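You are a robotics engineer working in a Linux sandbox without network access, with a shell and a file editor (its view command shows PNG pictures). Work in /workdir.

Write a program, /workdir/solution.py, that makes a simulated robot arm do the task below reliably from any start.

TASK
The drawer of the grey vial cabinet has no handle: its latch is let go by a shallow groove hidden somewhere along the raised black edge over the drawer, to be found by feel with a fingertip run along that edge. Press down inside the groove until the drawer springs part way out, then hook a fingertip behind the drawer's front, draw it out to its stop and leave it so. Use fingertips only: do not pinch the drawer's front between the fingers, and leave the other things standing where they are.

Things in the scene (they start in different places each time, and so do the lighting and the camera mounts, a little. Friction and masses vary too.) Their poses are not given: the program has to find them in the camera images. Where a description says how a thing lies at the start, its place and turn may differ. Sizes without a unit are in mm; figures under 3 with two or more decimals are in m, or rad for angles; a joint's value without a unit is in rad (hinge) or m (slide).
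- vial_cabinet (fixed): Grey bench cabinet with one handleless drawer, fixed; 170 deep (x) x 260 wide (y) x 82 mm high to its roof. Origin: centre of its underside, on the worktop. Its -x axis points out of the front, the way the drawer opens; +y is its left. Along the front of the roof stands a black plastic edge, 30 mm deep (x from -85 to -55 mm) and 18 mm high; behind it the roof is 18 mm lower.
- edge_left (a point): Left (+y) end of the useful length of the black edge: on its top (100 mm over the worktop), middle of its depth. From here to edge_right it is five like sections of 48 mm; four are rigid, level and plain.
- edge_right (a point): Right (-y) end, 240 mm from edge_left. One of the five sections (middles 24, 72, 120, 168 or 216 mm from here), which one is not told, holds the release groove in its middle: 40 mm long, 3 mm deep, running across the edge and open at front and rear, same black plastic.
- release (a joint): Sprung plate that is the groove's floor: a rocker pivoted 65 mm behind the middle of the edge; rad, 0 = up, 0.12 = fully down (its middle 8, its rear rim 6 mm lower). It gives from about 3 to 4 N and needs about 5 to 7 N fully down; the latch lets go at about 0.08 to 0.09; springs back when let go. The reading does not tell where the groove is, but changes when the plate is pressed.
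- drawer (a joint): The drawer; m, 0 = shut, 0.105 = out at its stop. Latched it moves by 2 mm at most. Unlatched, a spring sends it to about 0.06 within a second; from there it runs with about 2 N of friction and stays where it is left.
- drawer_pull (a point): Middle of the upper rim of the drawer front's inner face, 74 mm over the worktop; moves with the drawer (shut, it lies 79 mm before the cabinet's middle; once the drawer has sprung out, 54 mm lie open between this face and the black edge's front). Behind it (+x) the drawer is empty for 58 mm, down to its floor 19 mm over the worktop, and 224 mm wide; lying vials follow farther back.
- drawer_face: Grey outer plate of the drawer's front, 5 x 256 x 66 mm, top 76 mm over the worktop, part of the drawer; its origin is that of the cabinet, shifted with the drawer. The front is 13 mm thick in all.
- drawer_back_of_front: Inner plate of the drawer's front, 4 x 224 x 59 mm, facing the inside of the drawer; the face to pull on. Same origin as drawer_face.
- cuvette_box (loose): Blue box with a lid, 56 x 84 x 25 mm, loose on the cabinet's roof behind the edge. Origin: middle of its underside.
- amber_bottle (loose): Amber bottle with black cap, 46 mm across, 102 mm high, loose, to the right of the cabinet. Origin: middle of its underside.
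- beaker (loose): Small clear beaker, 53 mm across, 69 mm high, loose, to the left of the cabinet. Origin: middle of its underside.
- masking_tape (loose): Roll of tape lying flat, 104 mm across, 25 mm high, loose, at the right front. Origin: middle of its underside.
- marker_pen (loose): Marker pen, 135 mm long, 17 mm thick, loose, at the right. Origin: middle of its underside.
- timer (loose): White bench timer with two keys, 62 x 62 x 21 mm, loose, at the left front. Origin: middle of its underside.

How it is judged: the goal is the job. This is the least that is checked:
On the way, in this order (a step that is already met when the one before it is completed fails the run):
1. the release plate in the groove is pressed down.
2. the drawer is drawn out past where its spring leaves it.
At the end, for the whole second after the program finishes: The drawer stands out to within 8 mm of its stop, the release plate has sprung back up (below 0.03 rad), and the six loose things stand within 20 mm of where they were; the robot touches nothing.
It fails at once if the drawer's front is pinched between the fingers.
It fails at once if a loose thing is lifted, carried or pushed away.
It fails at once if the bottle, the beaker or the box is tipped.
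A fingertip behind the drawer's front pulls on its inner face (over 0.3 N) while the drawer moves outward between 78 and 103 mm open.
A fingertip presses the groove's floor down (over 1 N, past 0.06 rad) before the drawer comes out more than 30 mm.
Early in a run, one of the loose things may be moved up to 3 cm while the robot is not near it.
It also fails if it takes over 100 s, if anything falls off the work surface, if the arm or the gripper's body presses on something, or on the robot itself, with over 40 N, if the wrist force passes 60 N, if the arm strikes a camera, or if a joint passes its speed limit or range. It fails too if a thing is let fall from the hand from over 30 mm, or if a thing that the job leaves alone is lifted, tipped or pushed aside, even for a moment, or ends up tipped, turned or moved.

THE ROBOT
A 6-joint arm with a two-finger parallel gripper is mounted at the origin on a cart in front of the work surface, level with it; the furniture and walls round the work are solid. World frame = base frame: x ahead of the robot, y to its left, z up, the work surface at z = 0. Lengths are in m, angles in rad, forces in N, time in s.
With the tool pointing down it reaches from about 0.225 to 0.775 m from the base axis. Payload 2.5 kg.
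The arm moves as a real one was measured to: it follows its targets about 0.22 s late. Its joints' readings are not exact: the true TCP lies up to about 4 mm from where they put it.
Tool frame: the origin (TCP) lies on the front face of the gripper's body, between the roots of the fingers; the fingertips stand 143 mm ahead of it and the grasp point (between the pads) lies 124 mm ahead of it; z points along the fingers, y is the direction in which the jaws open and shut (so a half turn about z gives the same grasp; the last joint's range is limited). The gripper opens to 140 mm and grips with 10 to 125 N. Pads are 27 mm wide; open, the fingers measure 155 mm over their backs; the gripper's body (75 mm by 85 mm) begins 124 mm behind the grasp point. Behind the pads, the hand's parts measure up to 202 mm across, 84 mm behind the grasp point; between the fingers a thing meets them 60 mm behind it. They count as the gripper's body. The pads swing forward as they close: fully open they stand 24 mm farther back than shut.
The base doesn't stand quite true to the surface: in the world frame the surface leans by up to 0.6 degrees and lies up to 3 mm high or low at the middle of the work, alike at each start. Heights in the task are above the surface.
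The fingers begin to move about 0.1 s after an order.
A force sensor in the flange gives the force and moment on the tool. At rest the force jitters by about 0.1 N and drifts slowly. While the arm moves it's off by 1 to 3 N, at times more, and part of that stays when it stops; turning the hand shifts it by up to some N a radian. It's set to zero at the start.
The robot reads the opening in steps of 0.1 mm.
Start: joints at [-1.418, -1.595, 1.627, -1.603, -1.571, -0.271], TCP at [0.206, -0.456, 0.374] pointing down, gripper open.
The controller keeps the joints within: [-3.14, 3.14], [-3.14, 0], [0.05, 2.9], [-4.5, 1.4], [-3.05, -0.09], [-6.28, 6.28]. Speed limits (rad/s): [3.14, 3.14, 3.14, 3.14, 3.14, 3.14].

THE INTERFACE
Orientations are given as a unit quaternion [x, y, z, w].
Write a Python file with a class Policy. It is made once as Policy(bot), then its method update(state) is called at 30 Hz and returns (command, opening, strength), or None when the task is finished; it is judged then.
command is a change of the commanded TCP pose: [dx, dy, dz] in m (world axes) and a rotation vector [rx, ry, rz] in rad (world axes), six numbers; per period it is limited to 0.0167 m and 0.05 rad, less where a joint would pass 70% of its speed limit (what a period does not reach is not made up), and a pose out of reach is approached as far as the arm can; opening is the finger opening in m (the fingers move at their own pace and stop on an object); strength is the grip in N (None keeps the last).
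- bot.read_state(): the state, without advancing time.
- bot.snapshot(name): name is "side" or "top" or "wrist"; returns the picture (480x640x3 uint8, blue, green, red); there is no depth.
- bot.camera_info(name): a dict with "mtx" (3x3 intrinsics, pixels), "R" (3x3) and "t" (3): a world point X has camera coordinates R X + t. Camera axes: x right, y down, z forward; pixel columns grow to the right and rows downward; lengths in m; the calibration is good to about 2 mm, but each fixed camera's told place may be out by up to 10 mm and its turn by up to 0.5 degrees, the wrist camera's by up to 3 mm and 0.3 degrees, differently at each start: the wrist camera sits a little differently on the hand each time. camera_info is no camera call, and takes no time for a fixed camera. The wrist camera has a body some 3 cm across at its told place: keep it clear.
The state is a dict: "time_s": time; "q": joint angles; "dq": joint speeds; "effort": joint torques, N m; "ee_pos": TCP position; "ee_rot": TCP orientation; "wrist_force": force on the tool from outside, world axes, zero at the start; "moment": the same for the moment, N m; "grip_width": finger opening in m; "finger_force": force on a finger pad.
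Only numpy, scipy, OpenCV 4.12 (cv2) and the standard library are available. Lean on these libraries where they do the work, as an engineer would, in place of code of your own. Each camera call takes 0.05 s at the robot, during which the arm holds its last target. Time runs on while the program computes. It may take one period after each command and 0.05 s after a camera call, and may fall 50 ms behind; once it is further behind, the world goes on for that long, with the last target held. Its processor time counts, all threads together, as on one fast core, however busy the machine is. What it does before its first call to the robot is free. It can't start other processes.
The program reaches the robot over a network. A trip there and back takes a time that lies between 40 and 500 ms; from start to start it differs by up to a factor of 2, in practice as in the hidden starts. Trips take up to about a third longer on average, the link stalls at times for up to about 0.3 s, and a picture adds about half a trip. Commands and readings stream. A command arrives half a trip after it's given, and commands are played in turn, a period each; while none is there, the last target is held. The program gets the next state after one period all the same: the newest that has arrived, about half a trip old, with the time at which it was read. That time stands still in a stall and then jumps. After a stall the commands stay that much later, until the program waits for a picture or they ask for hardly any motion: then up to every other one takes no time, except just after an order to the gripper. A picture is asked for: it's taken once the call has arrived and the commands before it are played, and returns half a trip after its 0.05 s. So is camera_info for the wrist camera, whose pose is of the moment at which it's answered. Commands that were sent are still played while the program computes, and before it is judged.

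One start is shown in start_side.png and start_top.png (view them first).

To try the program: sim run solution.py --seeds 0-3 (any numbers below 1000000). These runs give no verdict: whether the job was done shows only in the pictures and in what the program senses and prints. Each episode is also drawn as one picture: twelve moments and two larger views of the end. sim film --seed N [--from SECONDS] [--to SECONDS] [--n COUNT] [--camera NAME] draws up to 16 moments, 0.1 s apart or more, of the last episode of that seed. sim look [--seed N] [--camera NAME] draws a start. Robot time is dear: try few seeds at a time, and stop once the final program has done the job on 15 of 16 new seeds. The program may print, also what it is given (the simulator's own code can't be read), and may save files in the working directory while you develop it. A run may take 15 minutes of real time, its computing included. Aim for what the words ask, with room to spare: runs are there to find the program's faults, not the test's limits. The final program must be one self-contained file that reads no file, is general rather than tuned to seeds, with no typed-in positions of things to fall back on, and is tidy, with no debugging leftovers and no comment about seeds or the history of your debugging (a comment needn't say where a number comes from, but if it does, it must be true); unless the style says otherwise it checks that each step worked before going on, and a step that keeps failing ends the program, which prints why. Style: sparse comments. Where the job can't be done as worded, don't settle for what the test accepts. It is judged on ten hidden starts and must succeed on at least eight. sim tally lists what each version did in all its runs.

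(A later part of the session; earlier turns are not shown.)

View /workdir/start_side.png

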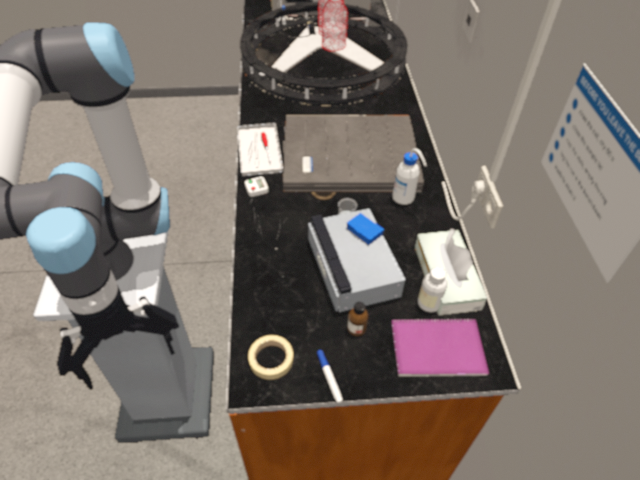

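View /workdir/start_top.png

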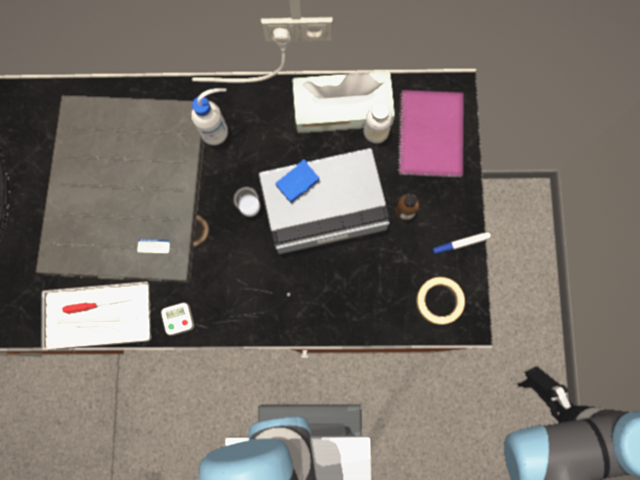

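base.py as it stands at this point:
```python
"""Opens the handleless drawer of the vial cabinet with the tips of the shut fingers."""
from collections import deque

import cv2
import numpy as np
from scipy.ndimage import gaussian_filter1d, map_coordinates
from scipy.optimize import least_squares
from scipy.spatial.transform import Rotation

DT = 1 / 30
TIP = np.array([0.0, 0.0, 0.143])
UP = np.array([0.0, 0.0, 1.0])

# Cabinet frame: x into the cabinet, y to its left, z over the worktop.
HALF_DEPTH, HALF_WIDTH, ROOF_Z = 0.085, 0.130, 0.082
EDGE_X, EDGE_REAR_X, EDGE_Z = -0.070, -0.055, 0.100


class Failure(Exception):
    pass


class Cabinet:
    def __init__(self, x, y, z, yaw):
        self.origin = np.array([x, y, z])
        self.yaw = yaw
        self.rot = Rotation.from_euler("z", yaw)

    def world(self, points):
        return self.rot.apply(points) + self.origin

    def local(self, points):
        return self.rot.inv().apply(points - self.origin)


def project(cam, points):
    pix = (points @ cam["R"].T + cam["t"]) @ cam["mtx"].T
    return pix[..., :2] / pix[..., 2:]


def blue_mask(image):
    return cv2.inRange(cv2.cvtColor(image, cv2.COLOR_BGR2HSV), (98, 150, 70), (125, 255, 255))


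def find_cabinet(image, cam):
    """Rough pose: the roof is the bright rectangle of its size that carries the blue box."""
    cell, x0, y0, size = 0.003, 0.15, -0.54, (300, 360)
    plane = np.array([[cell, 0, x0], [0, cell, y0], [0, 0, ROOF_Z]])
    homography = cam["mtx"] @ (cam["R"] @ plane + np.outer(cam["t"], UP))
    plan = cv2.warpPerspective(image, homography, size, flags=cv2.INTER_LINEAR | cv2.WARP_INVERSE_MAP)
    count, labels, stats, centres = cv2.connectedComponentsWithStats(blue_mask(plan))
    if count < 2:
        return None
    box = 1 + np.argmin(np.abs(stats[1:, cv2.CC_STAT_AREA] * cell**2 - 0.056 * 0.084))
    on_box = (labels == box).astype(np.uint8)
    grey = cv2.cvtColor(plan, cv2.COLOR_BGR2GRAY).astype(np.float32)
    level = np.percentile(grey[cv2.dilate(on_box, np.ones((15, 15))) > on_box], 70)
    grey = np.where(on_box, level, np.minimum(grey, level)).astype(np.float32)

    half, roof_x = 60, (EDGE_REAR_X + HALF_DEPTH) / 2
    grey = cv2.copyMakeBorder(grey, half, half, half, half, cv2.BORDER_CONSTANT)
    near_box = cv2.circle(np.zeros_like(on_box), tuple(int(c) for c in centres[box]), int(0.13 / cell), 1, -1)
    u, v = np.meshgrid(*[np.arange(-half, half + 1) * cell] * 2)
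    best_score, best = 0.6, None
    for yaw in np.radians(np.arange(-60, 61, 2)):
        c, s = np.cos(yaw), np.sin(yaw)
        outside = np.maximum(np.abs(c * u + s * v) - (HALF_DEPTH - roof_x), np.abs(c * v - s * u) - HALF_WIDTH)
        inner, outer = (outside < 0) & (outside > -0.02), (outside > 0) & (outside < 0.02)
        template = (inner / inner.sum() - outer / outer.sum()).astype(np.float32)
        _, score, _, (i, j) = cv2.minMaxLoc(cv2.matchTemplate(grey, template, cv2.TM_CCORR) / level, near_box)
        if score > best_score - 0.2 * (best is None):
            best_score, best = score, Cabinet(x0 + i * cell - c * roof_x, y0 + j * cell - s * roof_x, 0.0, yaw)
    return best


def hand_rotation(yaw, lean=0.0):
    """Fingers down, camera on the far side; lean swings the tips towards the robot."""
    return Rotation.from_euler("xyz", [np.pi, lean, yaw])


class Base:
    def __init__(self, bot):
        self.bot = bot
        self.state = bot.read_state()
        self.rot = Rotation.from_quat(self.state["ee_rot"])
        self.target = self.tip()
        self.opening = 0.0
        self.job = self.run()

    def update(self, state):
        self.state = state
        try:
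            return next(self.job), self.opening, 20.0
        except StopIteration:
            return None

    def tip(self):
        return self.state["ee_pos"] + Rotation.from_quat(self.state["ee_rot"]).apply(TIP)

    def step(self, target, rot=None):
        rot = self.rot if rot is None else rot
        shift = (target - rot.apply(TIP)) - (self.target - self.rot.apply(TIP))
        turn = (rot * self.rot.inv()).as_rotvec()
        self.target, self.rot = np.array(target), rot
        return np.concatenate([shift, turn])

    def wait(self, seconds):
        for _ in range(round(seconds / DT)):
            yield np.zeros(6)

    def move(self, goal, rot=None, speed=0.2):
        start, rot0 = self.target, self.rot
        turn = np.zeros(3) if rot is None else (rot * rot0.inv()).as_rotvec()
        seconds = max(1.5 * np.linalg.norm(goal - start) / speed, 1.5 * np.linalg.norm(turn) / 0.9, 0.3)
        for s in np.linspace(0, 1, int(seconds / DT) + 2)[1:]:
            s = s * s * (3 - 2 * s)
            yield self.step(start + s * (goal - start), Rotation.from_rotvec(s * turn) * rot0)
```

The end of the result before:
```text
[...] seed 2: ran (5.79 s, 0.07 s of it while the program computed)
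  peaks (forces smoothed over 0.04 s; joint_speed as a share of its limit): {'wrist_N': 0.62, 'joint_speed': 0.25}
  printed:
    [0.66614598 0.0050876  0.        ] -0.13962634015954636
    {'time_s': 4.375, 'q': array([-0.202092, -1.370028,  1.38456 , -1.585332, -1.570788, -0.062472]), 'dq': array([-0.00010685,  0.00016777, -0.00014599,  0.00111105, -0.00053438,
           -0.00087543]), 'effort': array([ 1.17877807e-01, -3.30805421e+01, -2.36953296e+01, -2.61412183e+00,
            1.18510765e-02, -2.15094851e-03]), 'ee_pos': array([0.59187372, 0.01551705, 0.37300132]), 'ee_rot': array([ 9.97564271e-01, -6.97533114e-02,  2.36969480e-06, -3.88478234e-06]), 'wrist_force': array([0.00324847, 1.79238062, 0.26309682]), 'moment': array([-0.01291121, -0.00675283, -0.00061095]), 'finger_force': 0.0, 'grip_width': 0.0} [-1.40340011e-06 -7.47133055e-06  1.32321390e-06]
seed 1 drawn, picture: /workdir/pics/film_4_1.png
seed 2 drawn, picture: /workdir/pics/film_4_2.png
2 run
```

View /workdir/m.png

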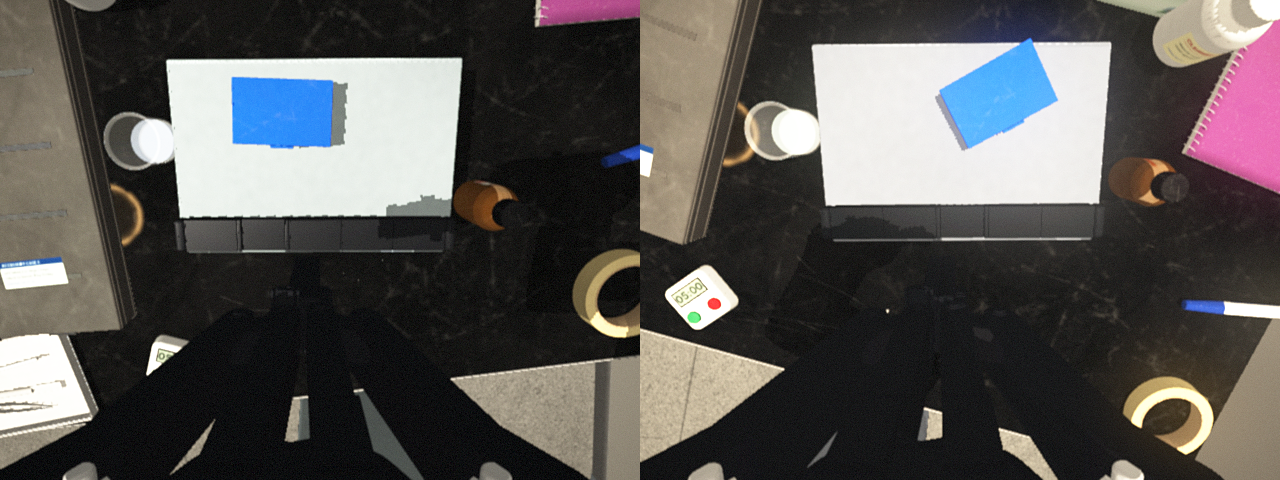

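```bash
cd /workdir; cat >> base.py <<'E'


def refine_cabinet(image, cam, guess):
    """Fits the outline of the bright roof in a close view; None if it does not fit."""
    grey = cv2.cvtColor(image, cv2.COLOR_BGR2GRAY).astype(float)
    hidden = cv2.dilate(blue_mask(image), np.ones((9, 9)))
    corners = np.array([[EDGE_REAR_X, -HALF_WIDTH, ROOF_Z], [HALF_DEPTH, -HALF_WIDTH, ROOF_Z],
                        [HALF_DEPTH, HALF_WIDTH, ROOF_Z], [EDGE_REAR_X, HALF_WIDTH, ROOF_Z]])
    along = np.linspace(0.08, 0.92, 30)[:, None]
    outline = np.vstack([a + along * (b - a) for a, b in zip(corners, np.roll(corners, -1, axis=0))])
    normals = np.repeat([[0, -1, 0], [1, 0, 0], [0, 1, 0], [-1, 0, 0]], len(along), axis=0)
    eye = -cam["R"].T @ cam["t"]
    rows = np.arange(len(outline))
    cabinet = guess
    for reach in (0.030, 0.010, 0.005):
        offsets = np.arange(-reach, reach, 0.0003)
        samples = outline[:, None] + offsets[:, None] * normals[:, None]
        samples = cabinet.world(samples.reshape(-1, 3)).reshape(samples.shape)
        pixels = np.moveaxis(project(cam, samples), -1, 0)[::-1]
        fall = -gaussian_filter1d(map_coordinates(grey, pixels, order=1, mode="nearest"), 3, order=1)
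        fall[map_coordinates(hidden, pixels, order=0) > 0] = 0
        peak = fall.argmax(axis=1)
        seen, rays = fall[rows, peak] > 2.5, samples[rows, peak] - eye

        def misfit(pose):
            hits = eye + rays * (pose[2] + ROOF_Z - eye[2]) / rays[:, 2:]
            return np.sum((Cabinet(*pose).local(hits) - outline) * normals, axis=1) * seen

        fit = least_squares(misfit, [*cabinet.origin, cabinet.yaw], loss="cauchy", f_scale=reach / 8)
        cabinet = Cabinet(*fit.x)
    support = (seen & (np.abs(fit.fun) < 0.002)).reshape(4, -1).mean(axis=1)
    print('support',support,np.median(fit.fun.reshape(4,-1),axis=1)*1e3)
    return cabinet if support.min() > 0.25 and abs(cabinet.origin[2]) < 0.015 else None
E
cat > t.py <<'E'
from base import *
import pickle,glob
for f in sorted(glob.glob('data/w_*')):
    d=pickle.load(open(f,'rb')); c=find_cabinet(*d['top']); r=refine_cabinet(*d['w'],c); print(c.origin,c.yaw,r.origin,r.yaw)
E
python3 t.py
cat base.py > p2.py; cat >> p2.py <<'E'
import pickle
class Policy(Base):
    def update(s,st):
        r=Base.update(s,st)
        if hasattr(s,'c'): s.log.append([st['time_s'],*s.c.local(s.target),*s.c.local(s.tip()),*s.c.rot.inv().apply(st['wrist_force']),st['grip_width'],st['finger_force']])
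        if r is None: np.save('/workdir/data/log.npy',s.log)
        return r
    def run(s):
        b=s.bot; s.log=[]
        c=find_cabinet(b.snapshot('top'),b.camera_info('top'))
        yield from s.move(c.world([-0.075,0,0.23]),hand_rotation(c.yaw),0.35)
        yield from s.wait(1.0)
        c=s.c=refine_cabinet(b.snapshot('wrist'),b.camera_info('wrist'),c)
        for y in (-0.096,-0.048,0,0.048,0.096):
            yield from s.move(c.world([EDGE_X,y,0.110]),hand_rotation(c.yaw))
            yield from s.wait(1.2)
            f0=s.state['wrist_force'][2]
            while s.state['wrist_force'][2]-f0<2.5 and c.local(s.target)[2]>0.085:
                yield s.step(s.target-UP*0.002*DT)
            yield from s.wait(1.2)
            for _ in range(60): yield s.step(s.target+UP*0.001*DT)
            yield from s.move(c.world([EDGE_X,y,0.110]))
E
sim run p2.py --seeds 1; python3 -c "import matplotlib" 
cat > pl.py <<'E'
import numpy as np,cv2,sys
L=np.load(sys.argv[1]); 
if len(sys.argv)>2: L=L[(L[:,0]>float(sys.argv[2]))&(L[:,0]<float(sys.argv[3]))]
t=L[:,0];W,H=1600,230
def pan(name,ys,lo=None,hi=None):
    im=np.full((H,W,3),255,np.uint8); lo=min(y.min() for y in ys) if lo is None else lo; hi=max(y.max() for y in ys) if hi is None else hi
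    X=lambda t:(60+(t-L[0,0])/(L[-1,0]-L[0,0])*(W-70)); Y=lambda y:H-15-(y-lo)/(hi-lo+1e-9)*(H-30)
    for v in np.linspace(lo,hi,6): cv2.line(im,(60,int(Y(v))),(W,int(Y(v))),(220,)*3); cv2.putText(im,'%.1f'%v,(0,int(Y(v))+4),0,.45,(0,0,0))
    for v in range(int(t[0])+1,int(t[-1])+1,2): cv2.line(im,(int(X(v)),0),(int(X(v)),H),(230,)*3); cv2.putText(im,str(v),(int(X(v)),H-2),0,.4,(0,0,0))
    for y,c in zip(ys,[(0,0,255),(0,150,0),(255,0,0)]): cv2.polylines(im,[np.c_[X(t),Y(y)].astype(np.int32)],0,c,1,cv2.LINE_AA)
    cv2.putText(im,name,(70,14),0,.5,(0,0,0)); return im
zl=L[:,3].min()*1e3
cv2.imwrite('m.png',np.vstack([pan('x',[L[:,1]*1e3,L[:,4]*1e3]),pan('y',[L[:,2]*1e3,L[:,5]*1e3]),pan('z',[L[:,3]*1e3,L[:,6]*1e3],max(zl,80),min(112,L[:,3].max()*1e3)),pan('fxy',[L[:,7]-L[0,7],L[:,8]-L[0,8]]),pan('fz',[L[:,9]])]))
E
python3 pl.py data/log.npy
```

View /workdir/m.png

```text
support [1.         1.         0.86666667 1.        ] [-0.13694255  0.12412392 -0.16911079  0.40174309]
[0.66614598 0.0050876  0.        ] -0.13962634015954636 [0.65481019 0.00238451 0.00332566] -0.13320409392049176
support [1.         0.9        0.86666667 1.        ] [-0.19841548  0.40887254 -0.20848842  0.37879426]
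[0.68173415 0.00736475 0.        ] 0.3141592653589793 [ 0.68621976 -0.00261147  0.00454697] 0.3224475341536193
seed 1: ran (62.6 s, 0.07 s of it while the program computed)
  peaks (forces smoothed over 0.04 s; joint_speed as a share of its limit): {'wrist_N': 10.33, 'joint_speed': 0.24}
  printed:
    support [1.         0.9        0.86666667 1.        ] [-0.19841548  0.40887254 -0.20848842  0.37879426]
seed 1 drawn, picture: /workdir/pics/film_5_1.png
1 run
Traceback (most recent call last):
  File "<string>", line 1, in <module>
    import matplotlib
ModuleNotFoundError: No module named 'matplotlib'
```

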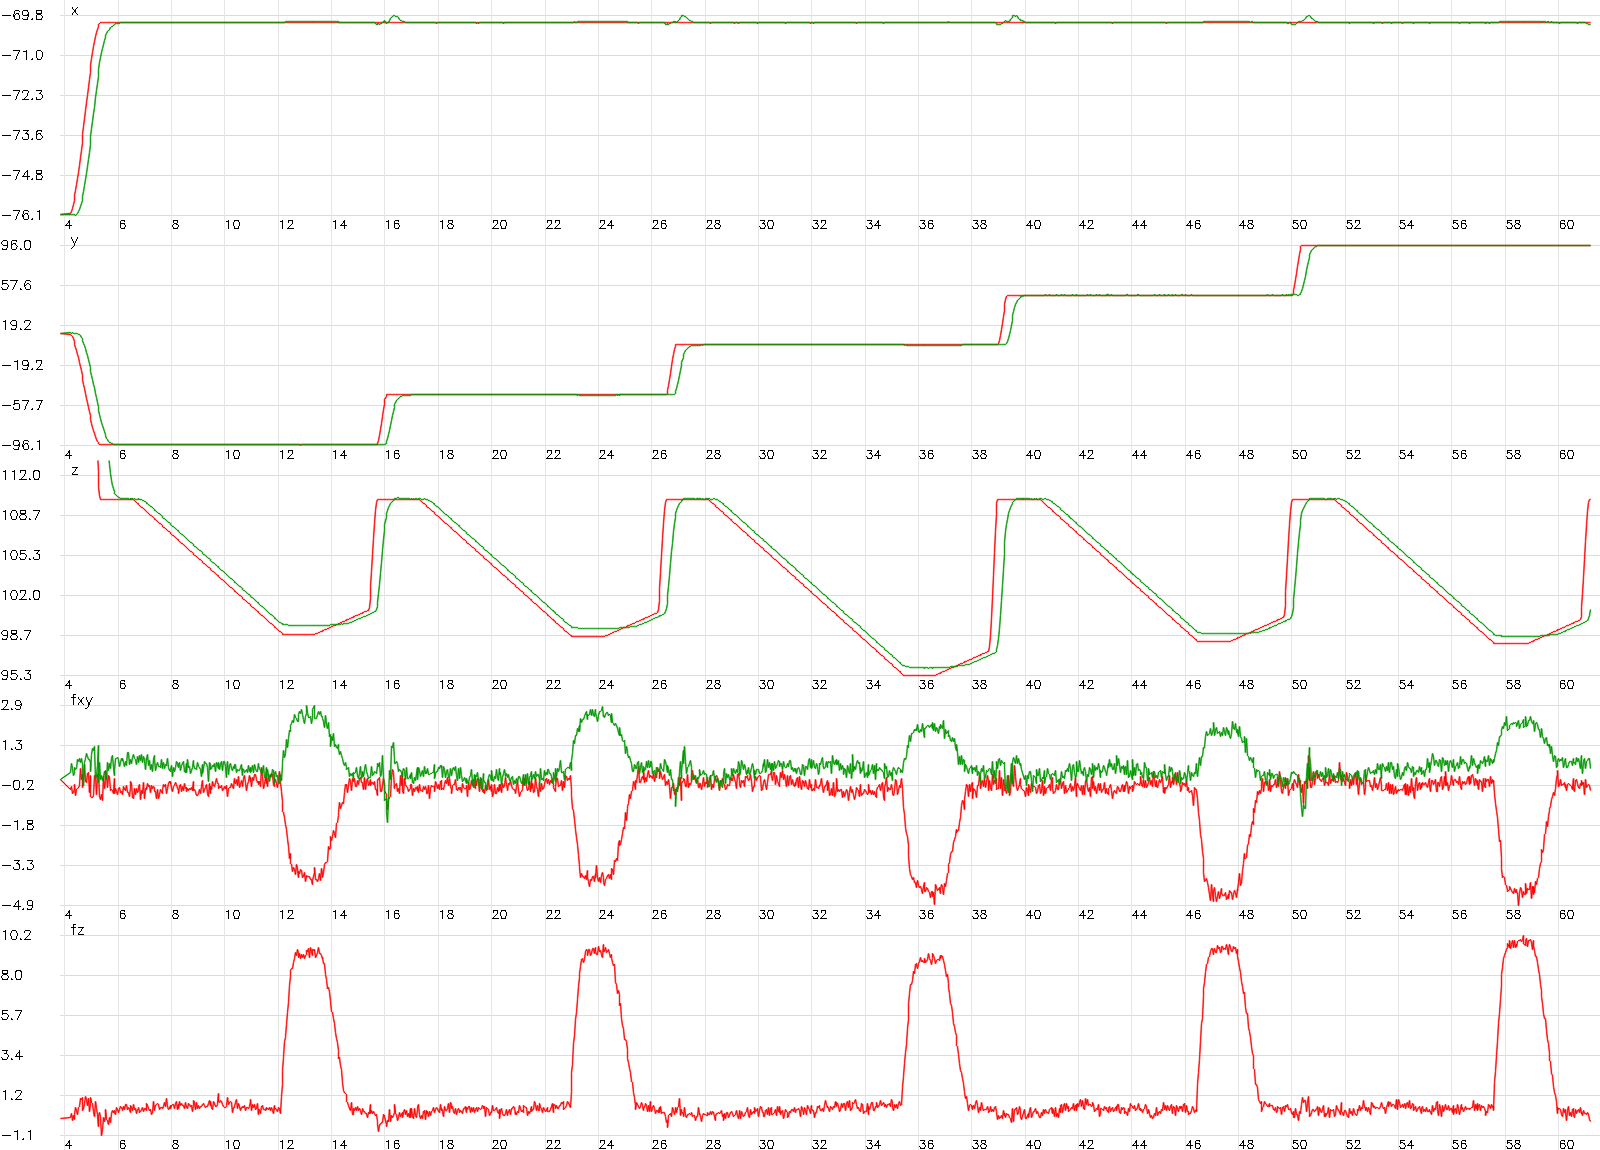

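```bash
cd /workdir; python3 -c "
import numpy as np
np.set_printoptions(precision=2,suppress=True,linewidth=150)
L=np.load('data/log.npy');L[:,1:7]*=1e3
for a,b in((22.6,25.6),(35,38)): print(L[(L[:,0]>a)&(L[:,0]<b)][::4][:,[0,3,6,7,8,9,10,11]])"
python3 - <<'E'
s=open('/workdir/p2.py').read()
i=s.index("        for y in (-0.096")
s=s[:i]+'''        yield from s.move(c.world([EDGE_X,-0.096,0.105]),hand_rotation(c.yaw))
        yield from s.wait(1)
        yield from s.move(c.world([EDGE_X,-0.096,0.0993]),speed=.005)
        yield from s.wait(1)
        for y in np.arange(-0.096,0.05,0.015*DT): yield s.step(c.world([EDGE_X,y,0.0993-(y+.096)*.0045]))
        yield from s.move(c.world([EDGE_X,0.05,0.105]))
        yield from s.move(c.world([EDGE_X-.006,0.0,0.102]))
        yield from s.wait(1)
        cv2.imwrite('/workdir/data/a.png',b.snapshot('wrist'))
        f0=s.state['wrist_force'][2]
        while s.state['wrist_force'][2]-f0<16 and c.local(s.target)[2]>0.085:
            yield s.step(s.target-UP*0.002*DT)
        yield from s.wait(1.2)
        cv2.imwrite('/workdir/data/b.png',b.snapshot('wrist'))
        yield from s.move(c.world([-0.16,0,0.20])*[0,0,1]+s.target*[1,1,0])
        yield from s.move(c.world([-0.18,0,0.20]))
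        yield from s.wait(1.0)
        d={n:(b.snapshot(n),b.camera_info(n)) for n in('top','side','wrist')}; d['c']=[*c.origin,c.yaw]
        pickle.dump(d,open('/workdir/data/open.pkl','wb'))
        cv2.imwrite('/workdir/m2.png',np.vstack([np.hstack([cv2.imread('/workdir/data/a.png'),cv2.imread('/workdir/data/b.png')]),np.hstack([d['wrist'][0],d['top'][0]])]))
'''
open('/workdir/p3.py','w').write(s)
E
sim run p3.py --seeds 1; python3 pl.py data/log.npy
```

View /workdir/m.png

View /workdir/m2.png

```text
[[ 22.61  99.33 100.07   4.44   7.45   0.72   0.     0.  ]
 [ 22.74  99.07  99.81   4.19   7.18   0.41  -0.     0.  ]
 [ 22.88  98.8   99.54   4.52   7.62   0.74  -0.     0.  ]
 [ 23.01  98.53  99.33   3.89   7.89   2.45  -0.     0.91]
 [ 23.14  98.53  99.27   2.56   8.85   5.42  -0.     2.31]
 [ 23.27  98.53  99.23   1.17   9.25   7.81  -0.     3.6 ]
 [ 23.41  98.53  99.22   0.76   9.47   8.9   -0.     4.12]
 [ 23.54  98.53  99.21   0.63   9.77   9.41  -0.     4.28]
 [ 23.68  98.53  99.21   0.36   9.67   9.39  -0.     4.33]
 [ 23.81  98.53  99.2    0.75   9.65   9.48  -0.     4.35]
 [ 23.94  98.53  99.21   1.17   9.58   9.13  -0.     4.35]
 [ 24.07  98.53  99.22   0.53   9.78   9.33  -0.     4.35]
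 [ 24.21  98.53  99.22   0.58   9.65   9.27  -0.     4.36]
 [ 24.34  98.67  99.21   0.79   9.76   9.28  -0.     4.35]
 [ 24.48  98.8   99.2    0.65   9.38   9.1   -0.     4.29]
 [ 24.61  98.93  99.23   1.37   9.24   8.54  -0.     3.83]
 [ 24.74  99.07  99.23   2.04   8.99   7.1   -0.     3.19]
 [ 24.88  99.2   99.26   2.17   8.91   5.47  -0.     2.51]
 [ 25.01  99.33  99.3    3.21   8.17   4.29  -0.     1.82]
 [ 25.14  99.47  99.33   3.55   8.02   3.01  -0.     1.15]
 [ 25.27  99.6   99.35   4.06   7.49   1.87  -0.     0.55]
 [ 25.41  99.73  99.4    4.45   7.59   0.35  -0.     0.03]
 [ 25.54  99.87  99.5    4.39   7.41   0.4   -0.     0.  ]]
[[35.01 96.2  96.95  4.08  7.15  0.71 -0.    0.  ]
 [35.14 95.93 96.68  4.51  7.5   0.43 -0.    0.  ]
 [35.27 95.67 96.41  4.27  7.59  0.78 -0.    0.  ]
 [35.41 95.4  96.16  4.14  7.45  1.58 -0.    0.48]
 [35.54 95.33 96.07  2.43  8.05  4.04 -0.    1.82]
 [35.67 95.33 95.99  1.05  8.86  6.91 -0.    3.13]
 [35.81 95.33 95.94  0.71  8.97  8.18  0.    3.8 ]
 [35.93 95.33 95.93  0.42  9.06  8.55  0.    4.  ]
 [36.08 95.33 95.93  0.38  9.11  8.97  0.    4.07]
 [36.21 95.33 95.93  0.52  8.8   8.64  0.    4.09]
 [36.34 95.33 95.92  0.31  9.25  8.81  0.    4.09]
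 [36.48 95.33 95.92  0.19  9.31  8.56  0.    4.1 ]
 [36.61 95.33 95.93 -0.31  9.33  8.88  0.    4.1 ]
 [36.74 95.43 95.93  0.27  8.95  8.81  0.    4.1 ]
 [36.88 95.57 95.93  0.46  9.22  9.08  0.    4.09]
 [37.01 95.7  95.94  0.35  9.08  8.24  0.    3.78]
 [37.14 95.83 95.99  1.22  8.82  7.22  0.    3.22]
 [37.27 95.97 96.02  1.7   8.8   5.85  0.    2.59]
 [37.41 96.1  96.05  2.55  8.27  4.53  0.    1.94]
 [37.54 96.23 96.1   2.84  8.04  2.95 -0.    1.3 ]
 [37.67 96.37 96.14  3.64  7.93  1.82 -0.    0.68]
 [37.81 96.5  96.18  4.31  7.69  1.06 -0.    0.13]
 [37.94 96.63 96.27  4.05  7.65  0.59 -0.    0.  ]]
seed 1: ran (31.76 s, 0.13 s of it while the program computed)
  peaks (forces smoothed over 0.04 s; joint_speed as a share of its limit): {'wrist_N': 25.07, 'joint_speed': 0.24}
  printed:
    support [1.         0.9        0.86666667 1.        ] [-0.19841548  0.40887254 -0.20848842  0.37879426]
seed 1 drawn, picture: /workdir/pics/film_6_1.png
1 run
```

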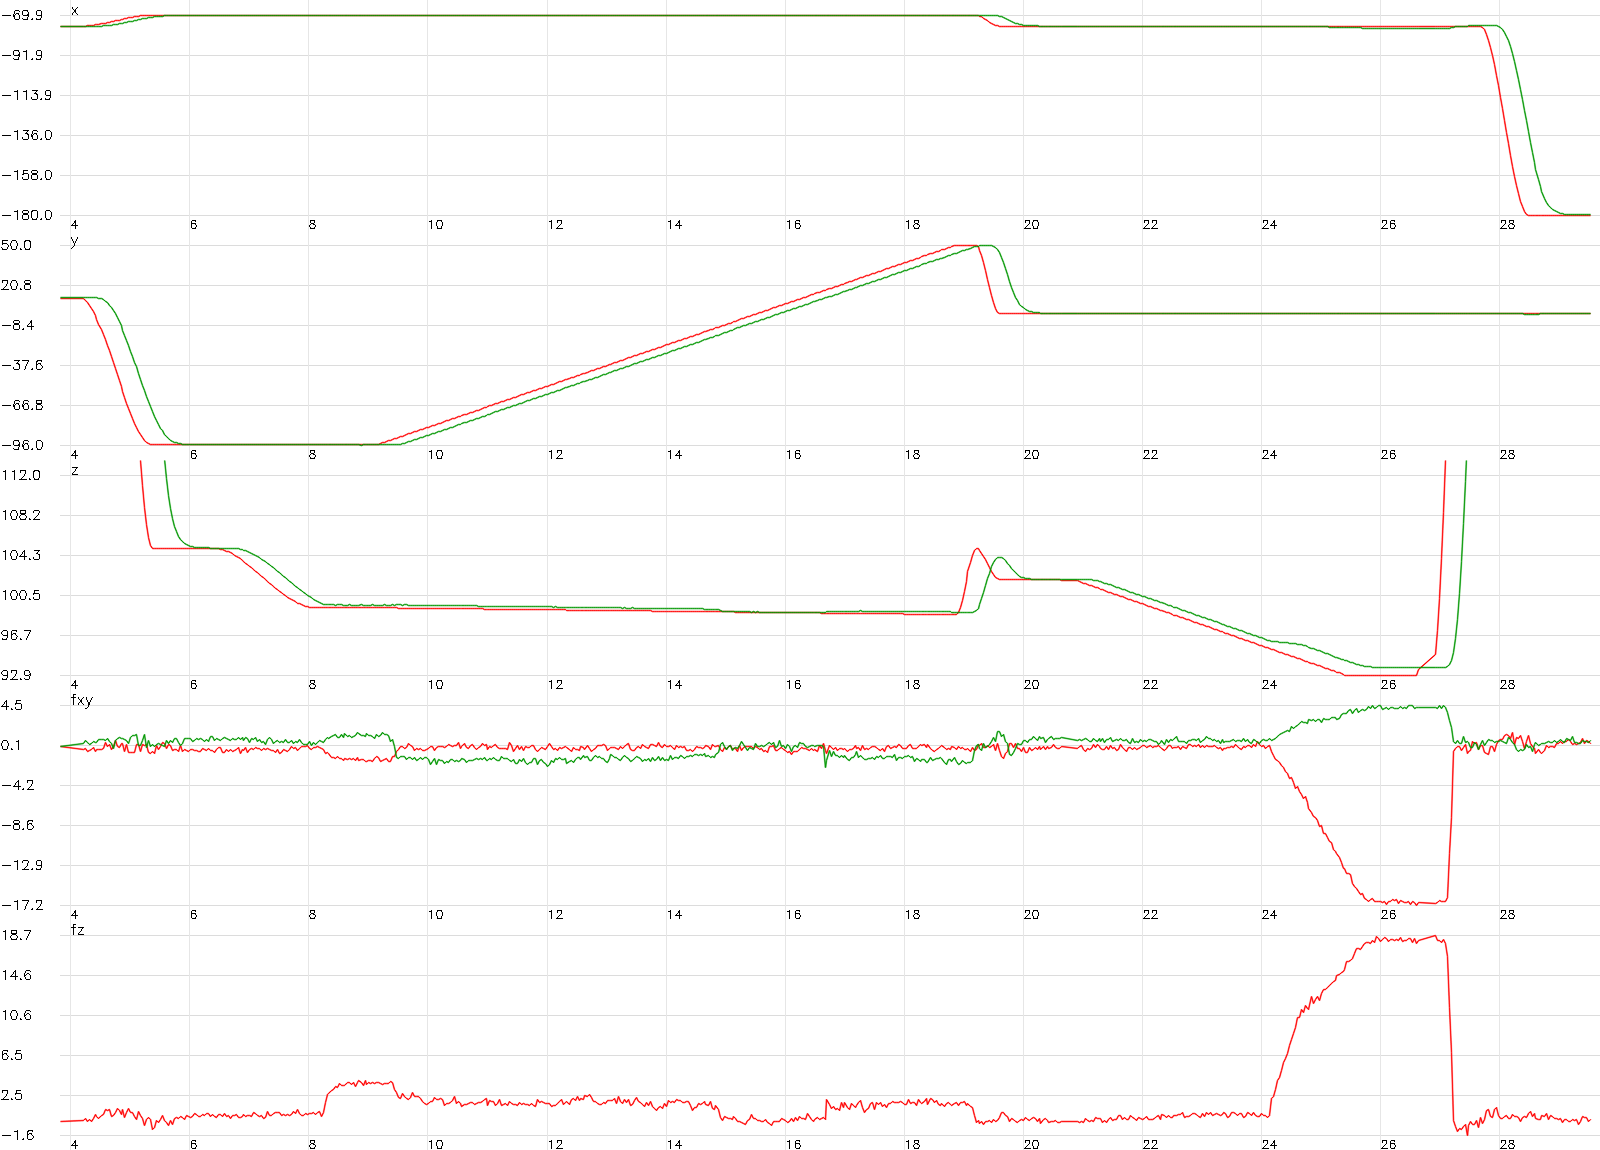

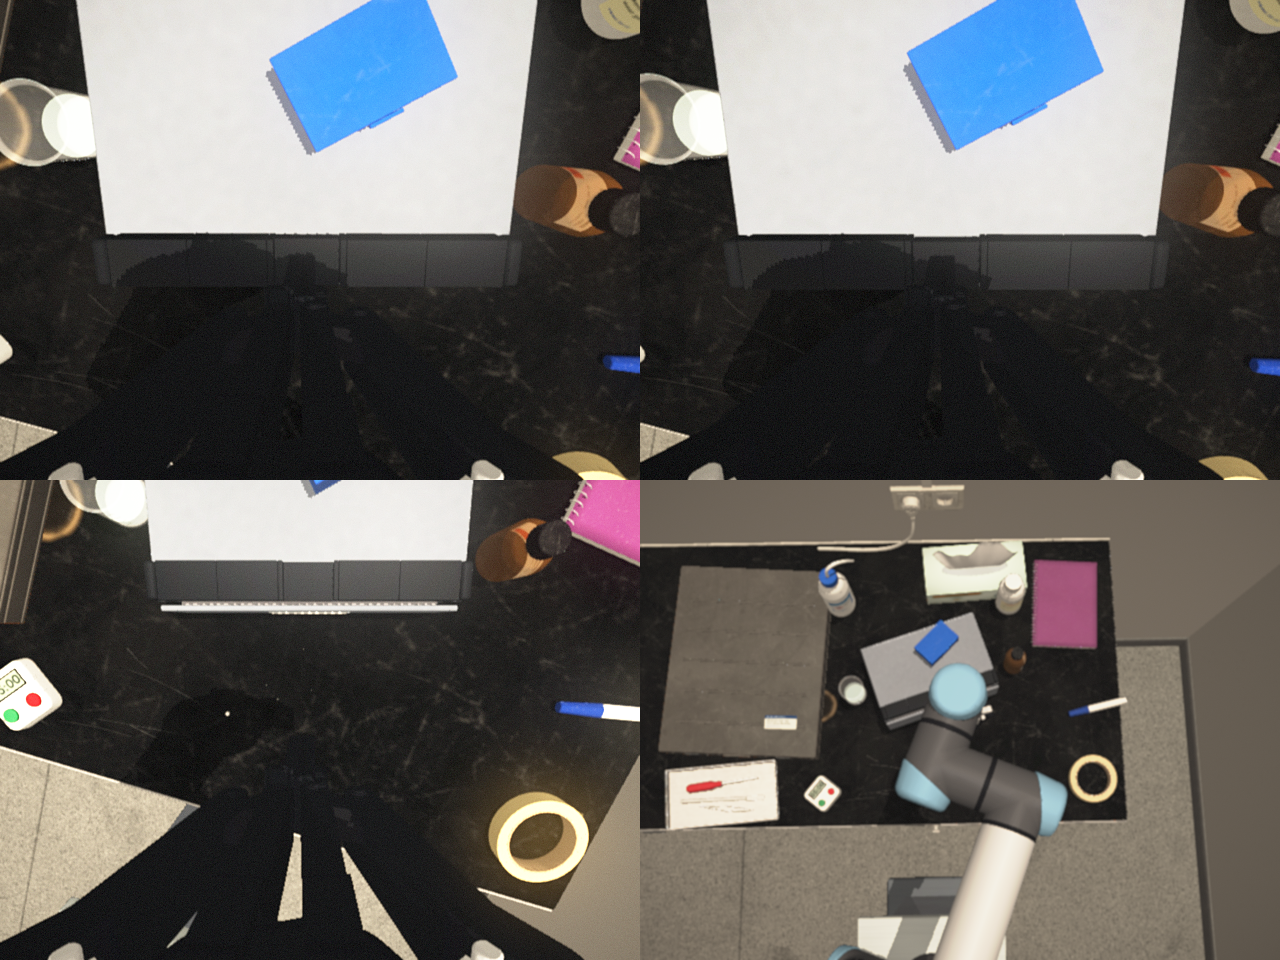

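```bash
cd /workdir; python3 -c "
import numpy as np
np.set_printoptions(precision=2,suppress=True,linewidth=150)
L=np.load('data/log.npy');print(L[(L[:,0]>13)&(L[:,0]<18)][::2,11])"
python3 - <<'E'
s=open('/workdir/base.py').read()
head=s[:s.index("def hand_rotation")]
ref=s[s.index("def refine_cabinet"):]
ref=''.join(l for l in ref.splitlines(True) if "print('support'" not in l)
head=head.replace("best_score, best = 0.6, None","best_score, best = 0.4, None").replace("best_score - 0.2 * (best is None)","best_score")
head=head.replace('''-0.070, -0.055, 0.100
''','''-0.070, -0.055, 0.100
SECTIONS = 0.048 * np.arange(-2, 3)
EDGE_END = 0.118
FRONT_OUTER_X, FRONT_INNER_X, FRONT_Z = -0.092, -0.079, 0.076
DRAWER_STOP = 0.105

PAD_HALF_WIDTH = 0.0135
CLEAR_Z, HOOK_Z = 0.135, 0.056
SLIDE_SPEED, SLIDE_PRELOAD = 0.015, 0.0004
# The rocker's top swings forward as it sinks: a tip pushed straight down jams it by friction.
PRESS_DIRECTION = np.array([-0.5, 0.0, -1.0])
''')
body='''

def drawer_opening(image, cam, cabinet):
    """Travel of the drawer, from the outermost bright line across its width; None if there is none."""
    grey = cv2.cvtColor(image, cv2.COLOR_BGR2GRAY).astype(float)
    travel = np.arange(-0.015, DRAWER_STOP + 0.02, 0.0005)
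    beside_fingers = np.linspace(0.05, 0.11, 15)
    x, y = np.meshgrid(FRONT_OUTER_X - travel, np.r_[-beside_fingers, beside_fingers])
    points = cabinet.world(np.column_stack([x.ravel(), y.ravel(), np.full(x.size, FRONT_Z)]))
    strip = map_coordinates(grey, project(cam, points).T[::-1], order=1, mode="nearest").reshape(x.shape)
    fall = -gaussian_filter1d(np.median(strip, axis=0), 2, order=1)
    peaks, _ = find_peaks(fall, height=max(3.0, 0.2 * fall.max()))
    return travel[peaks[-1]] if len(peaks) else None


def hand_rotation(yaw, lean=0.0):
    """Fingers down, camera on the far side; lean swings the tips towards the robot."""
    return Rotation.from_euler("xyz", [np.pi, lean, yaw])


class Policy:
    """Each step of the job is a generator of commands; target is the commanded fingertip position."""

    def __init__(self, bot):
        self.bot = bot
        self.state = bot.read_state()
        self.rot = Rotation.from_quat(self.state["ee_rot"])
        self.target = self.tip()
        self.forces = deque(maxlen=4)
        self.cabinet = None
        self.job = self.run()

    def update(self, state):
        self.state = state
        self.forces.append(state["wrist_force"])
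        command = next(self.job, None)
        return None if command is None else (command, 0.0, 20.0)

    def tip(self):
        return self.state["ee_pos"] + Rotation.from_quat(self.state["ee_rot"]).apply(TIP)

    def force(self):
        return np.mean(self.forces, axis=0)

    def step(self, target, rot=None):
        rot = self.rot if rot is None else rot
        shift = (target - rot.apply(TIP)) - (self.target - self.rot.apply(TIP))
        turn = (rot * self.rot.inv()).as_rotvec()
        self.target, self.rot = target, rot
        return np.concatenate([shift, turn])

    def wait(self, seconds):
        for _ in range(round(seconds / DT)):
            yield np.zeros(6)

    def move(self, goal, rot=None, speed=0.2):
        start, start_rot = self.target, self.rot
        turn = np.zeros(3) if rot is None else (rot * start_rot.inv()).as_rotvec()
        seconds = 1.5 * max(np.linalg.norm(goal - start) / speed, np.linalg.norm(turn) / 0.9, 0.2)
        for s in np.linspace(0, 1, int(seconds / DT) + 2)[1:]:
            s = s * s * (3 - 2 * s)
            yield self.step(start + s * (goal - start), Rotation.from_rotvec(s * turn) * start_rot)

    def settle(self):
        for command in self.wait(4.0):
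            if np.linalg.norm(self.tip() - self.target) < 0.001:
                yield from self.wait(0.35)
                return
            yield command
        raise Failure("the arm does not reach its target")

    def rise(self):
        height = self.cabinet.local(self.target)[2]
        yield from self.move(self.target + UP * max(CLEAR_Z - height, 0.0), speed=0.12)

    def creep(self, direction, distance, done, lead=0.0012):
        """Advances until done() or until the tip is stopped; False if it went the whole distance.

        The target stays within lead of the measured tip, which bounds the force whatever the delay.
        """
        direction = direction / np.linalg.norm(direction)
        start, sent = self.target, 0.0
        mark, mark_time = -np.inf, 0.0
        while not done():
            reached, now = (self.tip() - start) @ direction, self.state["time_s"]
            if reached > distance:
                return False
            if reached > mark + 0.0002:
                mark, mark_time = reached, now
            elif now - mark_time > 2.0:
                break
            sent = max(sent, min(sent + 0.004 * DT, reached + lead))
            yield self.step(start + sent * direction)
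        return True

    def touch(self, distance):
        """Lowers the tip onto what lies under it and returns that height."""
        rest = self.force()[2]
        met = yield from self.creep(
            -UP, distance, lambda: self.state["finger_force"] > 0.5 or self.force()[2] - rest > 5.0)
        if not met:
            raise Failure("the black edge is not under the fingertip")
        return self.cabinet.local(self.tip())[2]

    def look(self, camera, find, subject):
        for _ in range(3):
            found = find(self.bot.snapshot(camera), self.bot.camera_info(camera))
            yield from self.wait(0.1)
            if found is not None:
                return found
        raise Failure(f"the {camera} camera does not find {subject}")

    def locate_cabinet(self):
        rough = yield from self.look("top", find_cabinet, "the cabinet")
        yield from self.move(rough.world([EDGE_X, 0.0, 0.23]), hand_rotation(rough.yaw), speed=0.35)
        yield from self.settle()
        return (yield from self.look("wrist", partial(refine_cabinet, guess=rough), "the cabinet's roof"))

    def measure_drawer(self):
        yield from self.rise()
        yield from self.move(self.cabinet.world([-0.18, 0.0, 0.18]), hand_rotation(self.cabinet.yaw))
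        yield from self.settle()
        return (yield from self.look("wrist", partial(drawer_opening, cabinet=self.cabinet), "the drawer's front"))

    def slide(self, end, height):
        """Runs the tip lightly along the edge; returns (y where it lost touch or None, edge height)."""
        y = self.cabinet.local(self.target)[1]
        lost_y, lost_time = None, None
        while abs(end - y) > 1e-6:
            tip, now = self.cabinet.local(self.tip()), self.state["time_s"]
            if self.state["finger_force"] > 12.0:
                raise Failure("the fingertip catches on the edge")
            if self.state["finger_force"] > 0.1:
                height, lost_y = tip[2], None
            elif lost_y is None:
                lost_y, lost_time = tip[1], now
            elif now - lost_time > 0.2:
                return lost_y, height
            y += np.clip(end - y, -SLIDE_SPEED * DT, SLIDE_SPEED * DT)
            yield self.step(self.cabinet.world([EDGE_X, y, height - SLIDE_PRELOAD]))
        return None, height

    def find_groove(self):
        """Returns the middle of the groove's floor in the cabinet frame."""
        cabinet = self.cabinet
        for way in (1, -1):
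            yield from self.move(cabinet.world([EDGE_X, -way * EDGE_END, EDGE_Z + 0.012]), hand_rotation(cabinet.yaw))
            yield from self.settle()
            height = yield from self.touch(0.024)
            for _ in SECTIONS:
                lost_y, height = yield from self.slide(way * EDGE_END, height)
                if lost_y is None:
                    break
                y = lost_y + way * GROOVE_PLAY
                yield from self.move(cabinet.world([EDGE_X, y, height + 0.0005]), speed=0.03)
                yield from self.settle()
                floor = yield from self.touch(0.008)
                if height - floor > 0.0018:
                    return np.array([EDGE_X, y, floor])
                height = floor
            yield from self.rise()
        raise Failure("no groove was felt along the edge")

    def press_release(self, groove):
        """Presses the groove's floor to its stop and returns how far the drawer sprang out."""
        direction = self.cabinet.rot.apply(PRESS_DIRECTION)
        above = self.cabinet.world(groove) + 0.002 * UP
        for limit, lead in ((12.0, 0.0016), (20.0, 0.0024)):
            yield from self.move(above, speed=0.06)
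            yield from self.settle()
            rest = self.force()[2]
            yield from self.creep(direction, 0.012, lambda: self.force()[2] - rest > limit, lead)
            yield from self.wait(1.0)
            yield from self.move(above, speed=0.03)
            opening = yield from self.measure_drawer()
            if opening > 0.045:
                return opening
            yield from self.move(above + 0.04 * UP)
        raise Failure(f"pressing the groove leaves the drawer only {opening * 1000:.0f} mm out")

    def lower_behind_front(self, opening):
        cabinet = self.cabinet
        x = (FRONT_INNER_X - opening - HALF_DEPTH) / 2 - 0.002
        # Turned and leaning a little, the hand meets the inner face with the tip of one finger only.
        yield from self.move(cabinet.world([x, 0.0, EDGE_Z + 0.015]), hand_rotation(cabinet.yaw + 0.2, 0.08))
        yield from self.settle()
        rest = self.force()
        for command in self.move(cabinet.world([x, 0.0, HOOK_Z]), speed=0.03):
            if np.linalg.norm(self.force() - rest) > 8.0:
                raise Failure("the way in behind the drawer's front is blocked")
            yield command
        yield from self.settle()

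    def pull_drawer(self, opening):
        cabinet = self.cabinet
        outward = cabinet.rot.apply([-1.0, 0.0, 0.0])
        near_stop = cabinet.world([FRONT_INNER_X - DRAWER_STOP + PAD_HALF_WIDTH + 0.011, 0.0, HOOK_Z])
        for _ in range(2):
            yield from self.lower_behind_front(opening)
            rest = self.force()
            yield from self.move(near_stop, speed=0.03)
            yield from self.settle()
            stopped = yield from self.creep(outward, 0.022, lambda: (rest - self.force()) @ outward > 8.0)
            yield from self.move(self.target - 0.012 * outward, speed=0.03)
            opening = yield from self.measure_drawer()
            if stopped and opening > DRAWER_STOP - 0.006:
                return opening
        raise Failure(f"the drawer is {opening * 1000:.0f} mm out and was not drawn to its stop")

    def run(self):
        try:
            self.cabinet = yield from self.locate_cabinet()
            groove = yield from self.find_groove()
            sprung = yield from self.press_release(groove)
            opening = yield from self.pull_drawer(sprung)
            print(f"Done: the drawer sprang to {sprung * 1000:.0f} mm and was drawn to {opening * 1000:.0f} mm.")
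        except Failure as failure:
            print(f"Stopped: {failure}.")
            if self.cabinet is not None:
                yield from self.rise()
'''
head=head.replace("from collections import deque\n","from collections import deque\nfrom functools import partial\n").replace("from scipy.spatial","from scipy.signal import find_peaks\nfrom scipy.spatial")
head=head.replace("CLEAR_Z, HOOK_Z","GROOVE_PLAY = 0.013  # from where the tips drop into the groove to its middle\nCLEAR_Z, HOOK_Z")
open('/workdir/solution.py','w').write(head+ref+body)
E
cat > dbg_tail.py <<'E'

import pickle
_P=Policy
class Policy(_P):
    def __init__(s,bot):
        s.log=[]; s.pics=[]
        class B:
            read_state=staticmethod(bot.read_state); camera_info=staticmethod(bot.camera_info)
            @staticmethod
            def snapshot(n):
                s.pics.append(bot.snapshot(n)); return s.pics[-1]
        _P.__init__(s,B)
    def find_groove(s):
        g=yield from _P.find_groove(s); print('cab',s.cabinet.origin,s.cabinet.yaw,'groove',g,s.state['time_s']); return g
    def update(s,st):
        r=_P.update(s,st); c=s.cabinet
        if c: s.log.append([st['time_s'],*c.local(s.target),*c.local(s.tip()),*c.rot.inv().apply(st['wrist_force']),st['grip_width'],st['finger_force']])
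        if r is None:
            k=int(s.pics[0].sum())%100000; print('log',k,'min x',np.array(s.log)[np.array(s.log)[:,6]<0.07,4].min(initial=0))
            for n in (k,'last'):
                np.save(f'/workdir/data/log_{n}.npy',s.log); cv2.imwrite(f'/workdir/data/pics_{n}.png',np.hstack(s.pics[1:4]))
        return r
E
cat solution.py dbg_tail.py > dbg.py; sim run dbg.py --seeds 1; python3 pl.py data/log_last.npy
```

View /workdir/m.png

View /workdir/data/pics_last.png

```text
[0.78 0.78 0.78 0.78 0.78 0.78 0.78 0.78 0.78 0.77 0.77 0.77 0.77 0.77 0.77 0.77 0.77 0.77 0.77 0.77 0.77 0.77 0.76 0.76 0.74 0.73 0.71 0.67 0.42
 0.   0.   0.   0.   0.   0.   0.   0.   0.   0.   0.   0.   0.   0.   0.   0.   0.   0.   0.   0.   0.   0.   0.   0.   0.   0.   0.92 0.56 0.6
 0.62 0.62 0.64 0.66 0.72 0.73 0.75 0.76 0.77 0.77 0.78 0.78 0.78 0.78 0.77 0.78 0.78]
seed 1: ran (54.88 s, 0.07 s of it while the program computed)
  peaks (forces smoothed over 0.04 s; joint_speed as a share of its limit): {'wrist_N': 27.38, 'joint_speed': 0.24}
  printed:
    cab [ 0.68611294 -0.00264058  0.00454253] 0.3223187835429773 groove [-0.07       -0.00235729  0.09611338] 20.1417
    Done: the drawer sprang to 60 mm and was drawn to 105 mm.
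    log 68635 min x -0.16958939973891546
seed 1 drawn, picture: /workdir/pics/film_7_1.png
1 run
```

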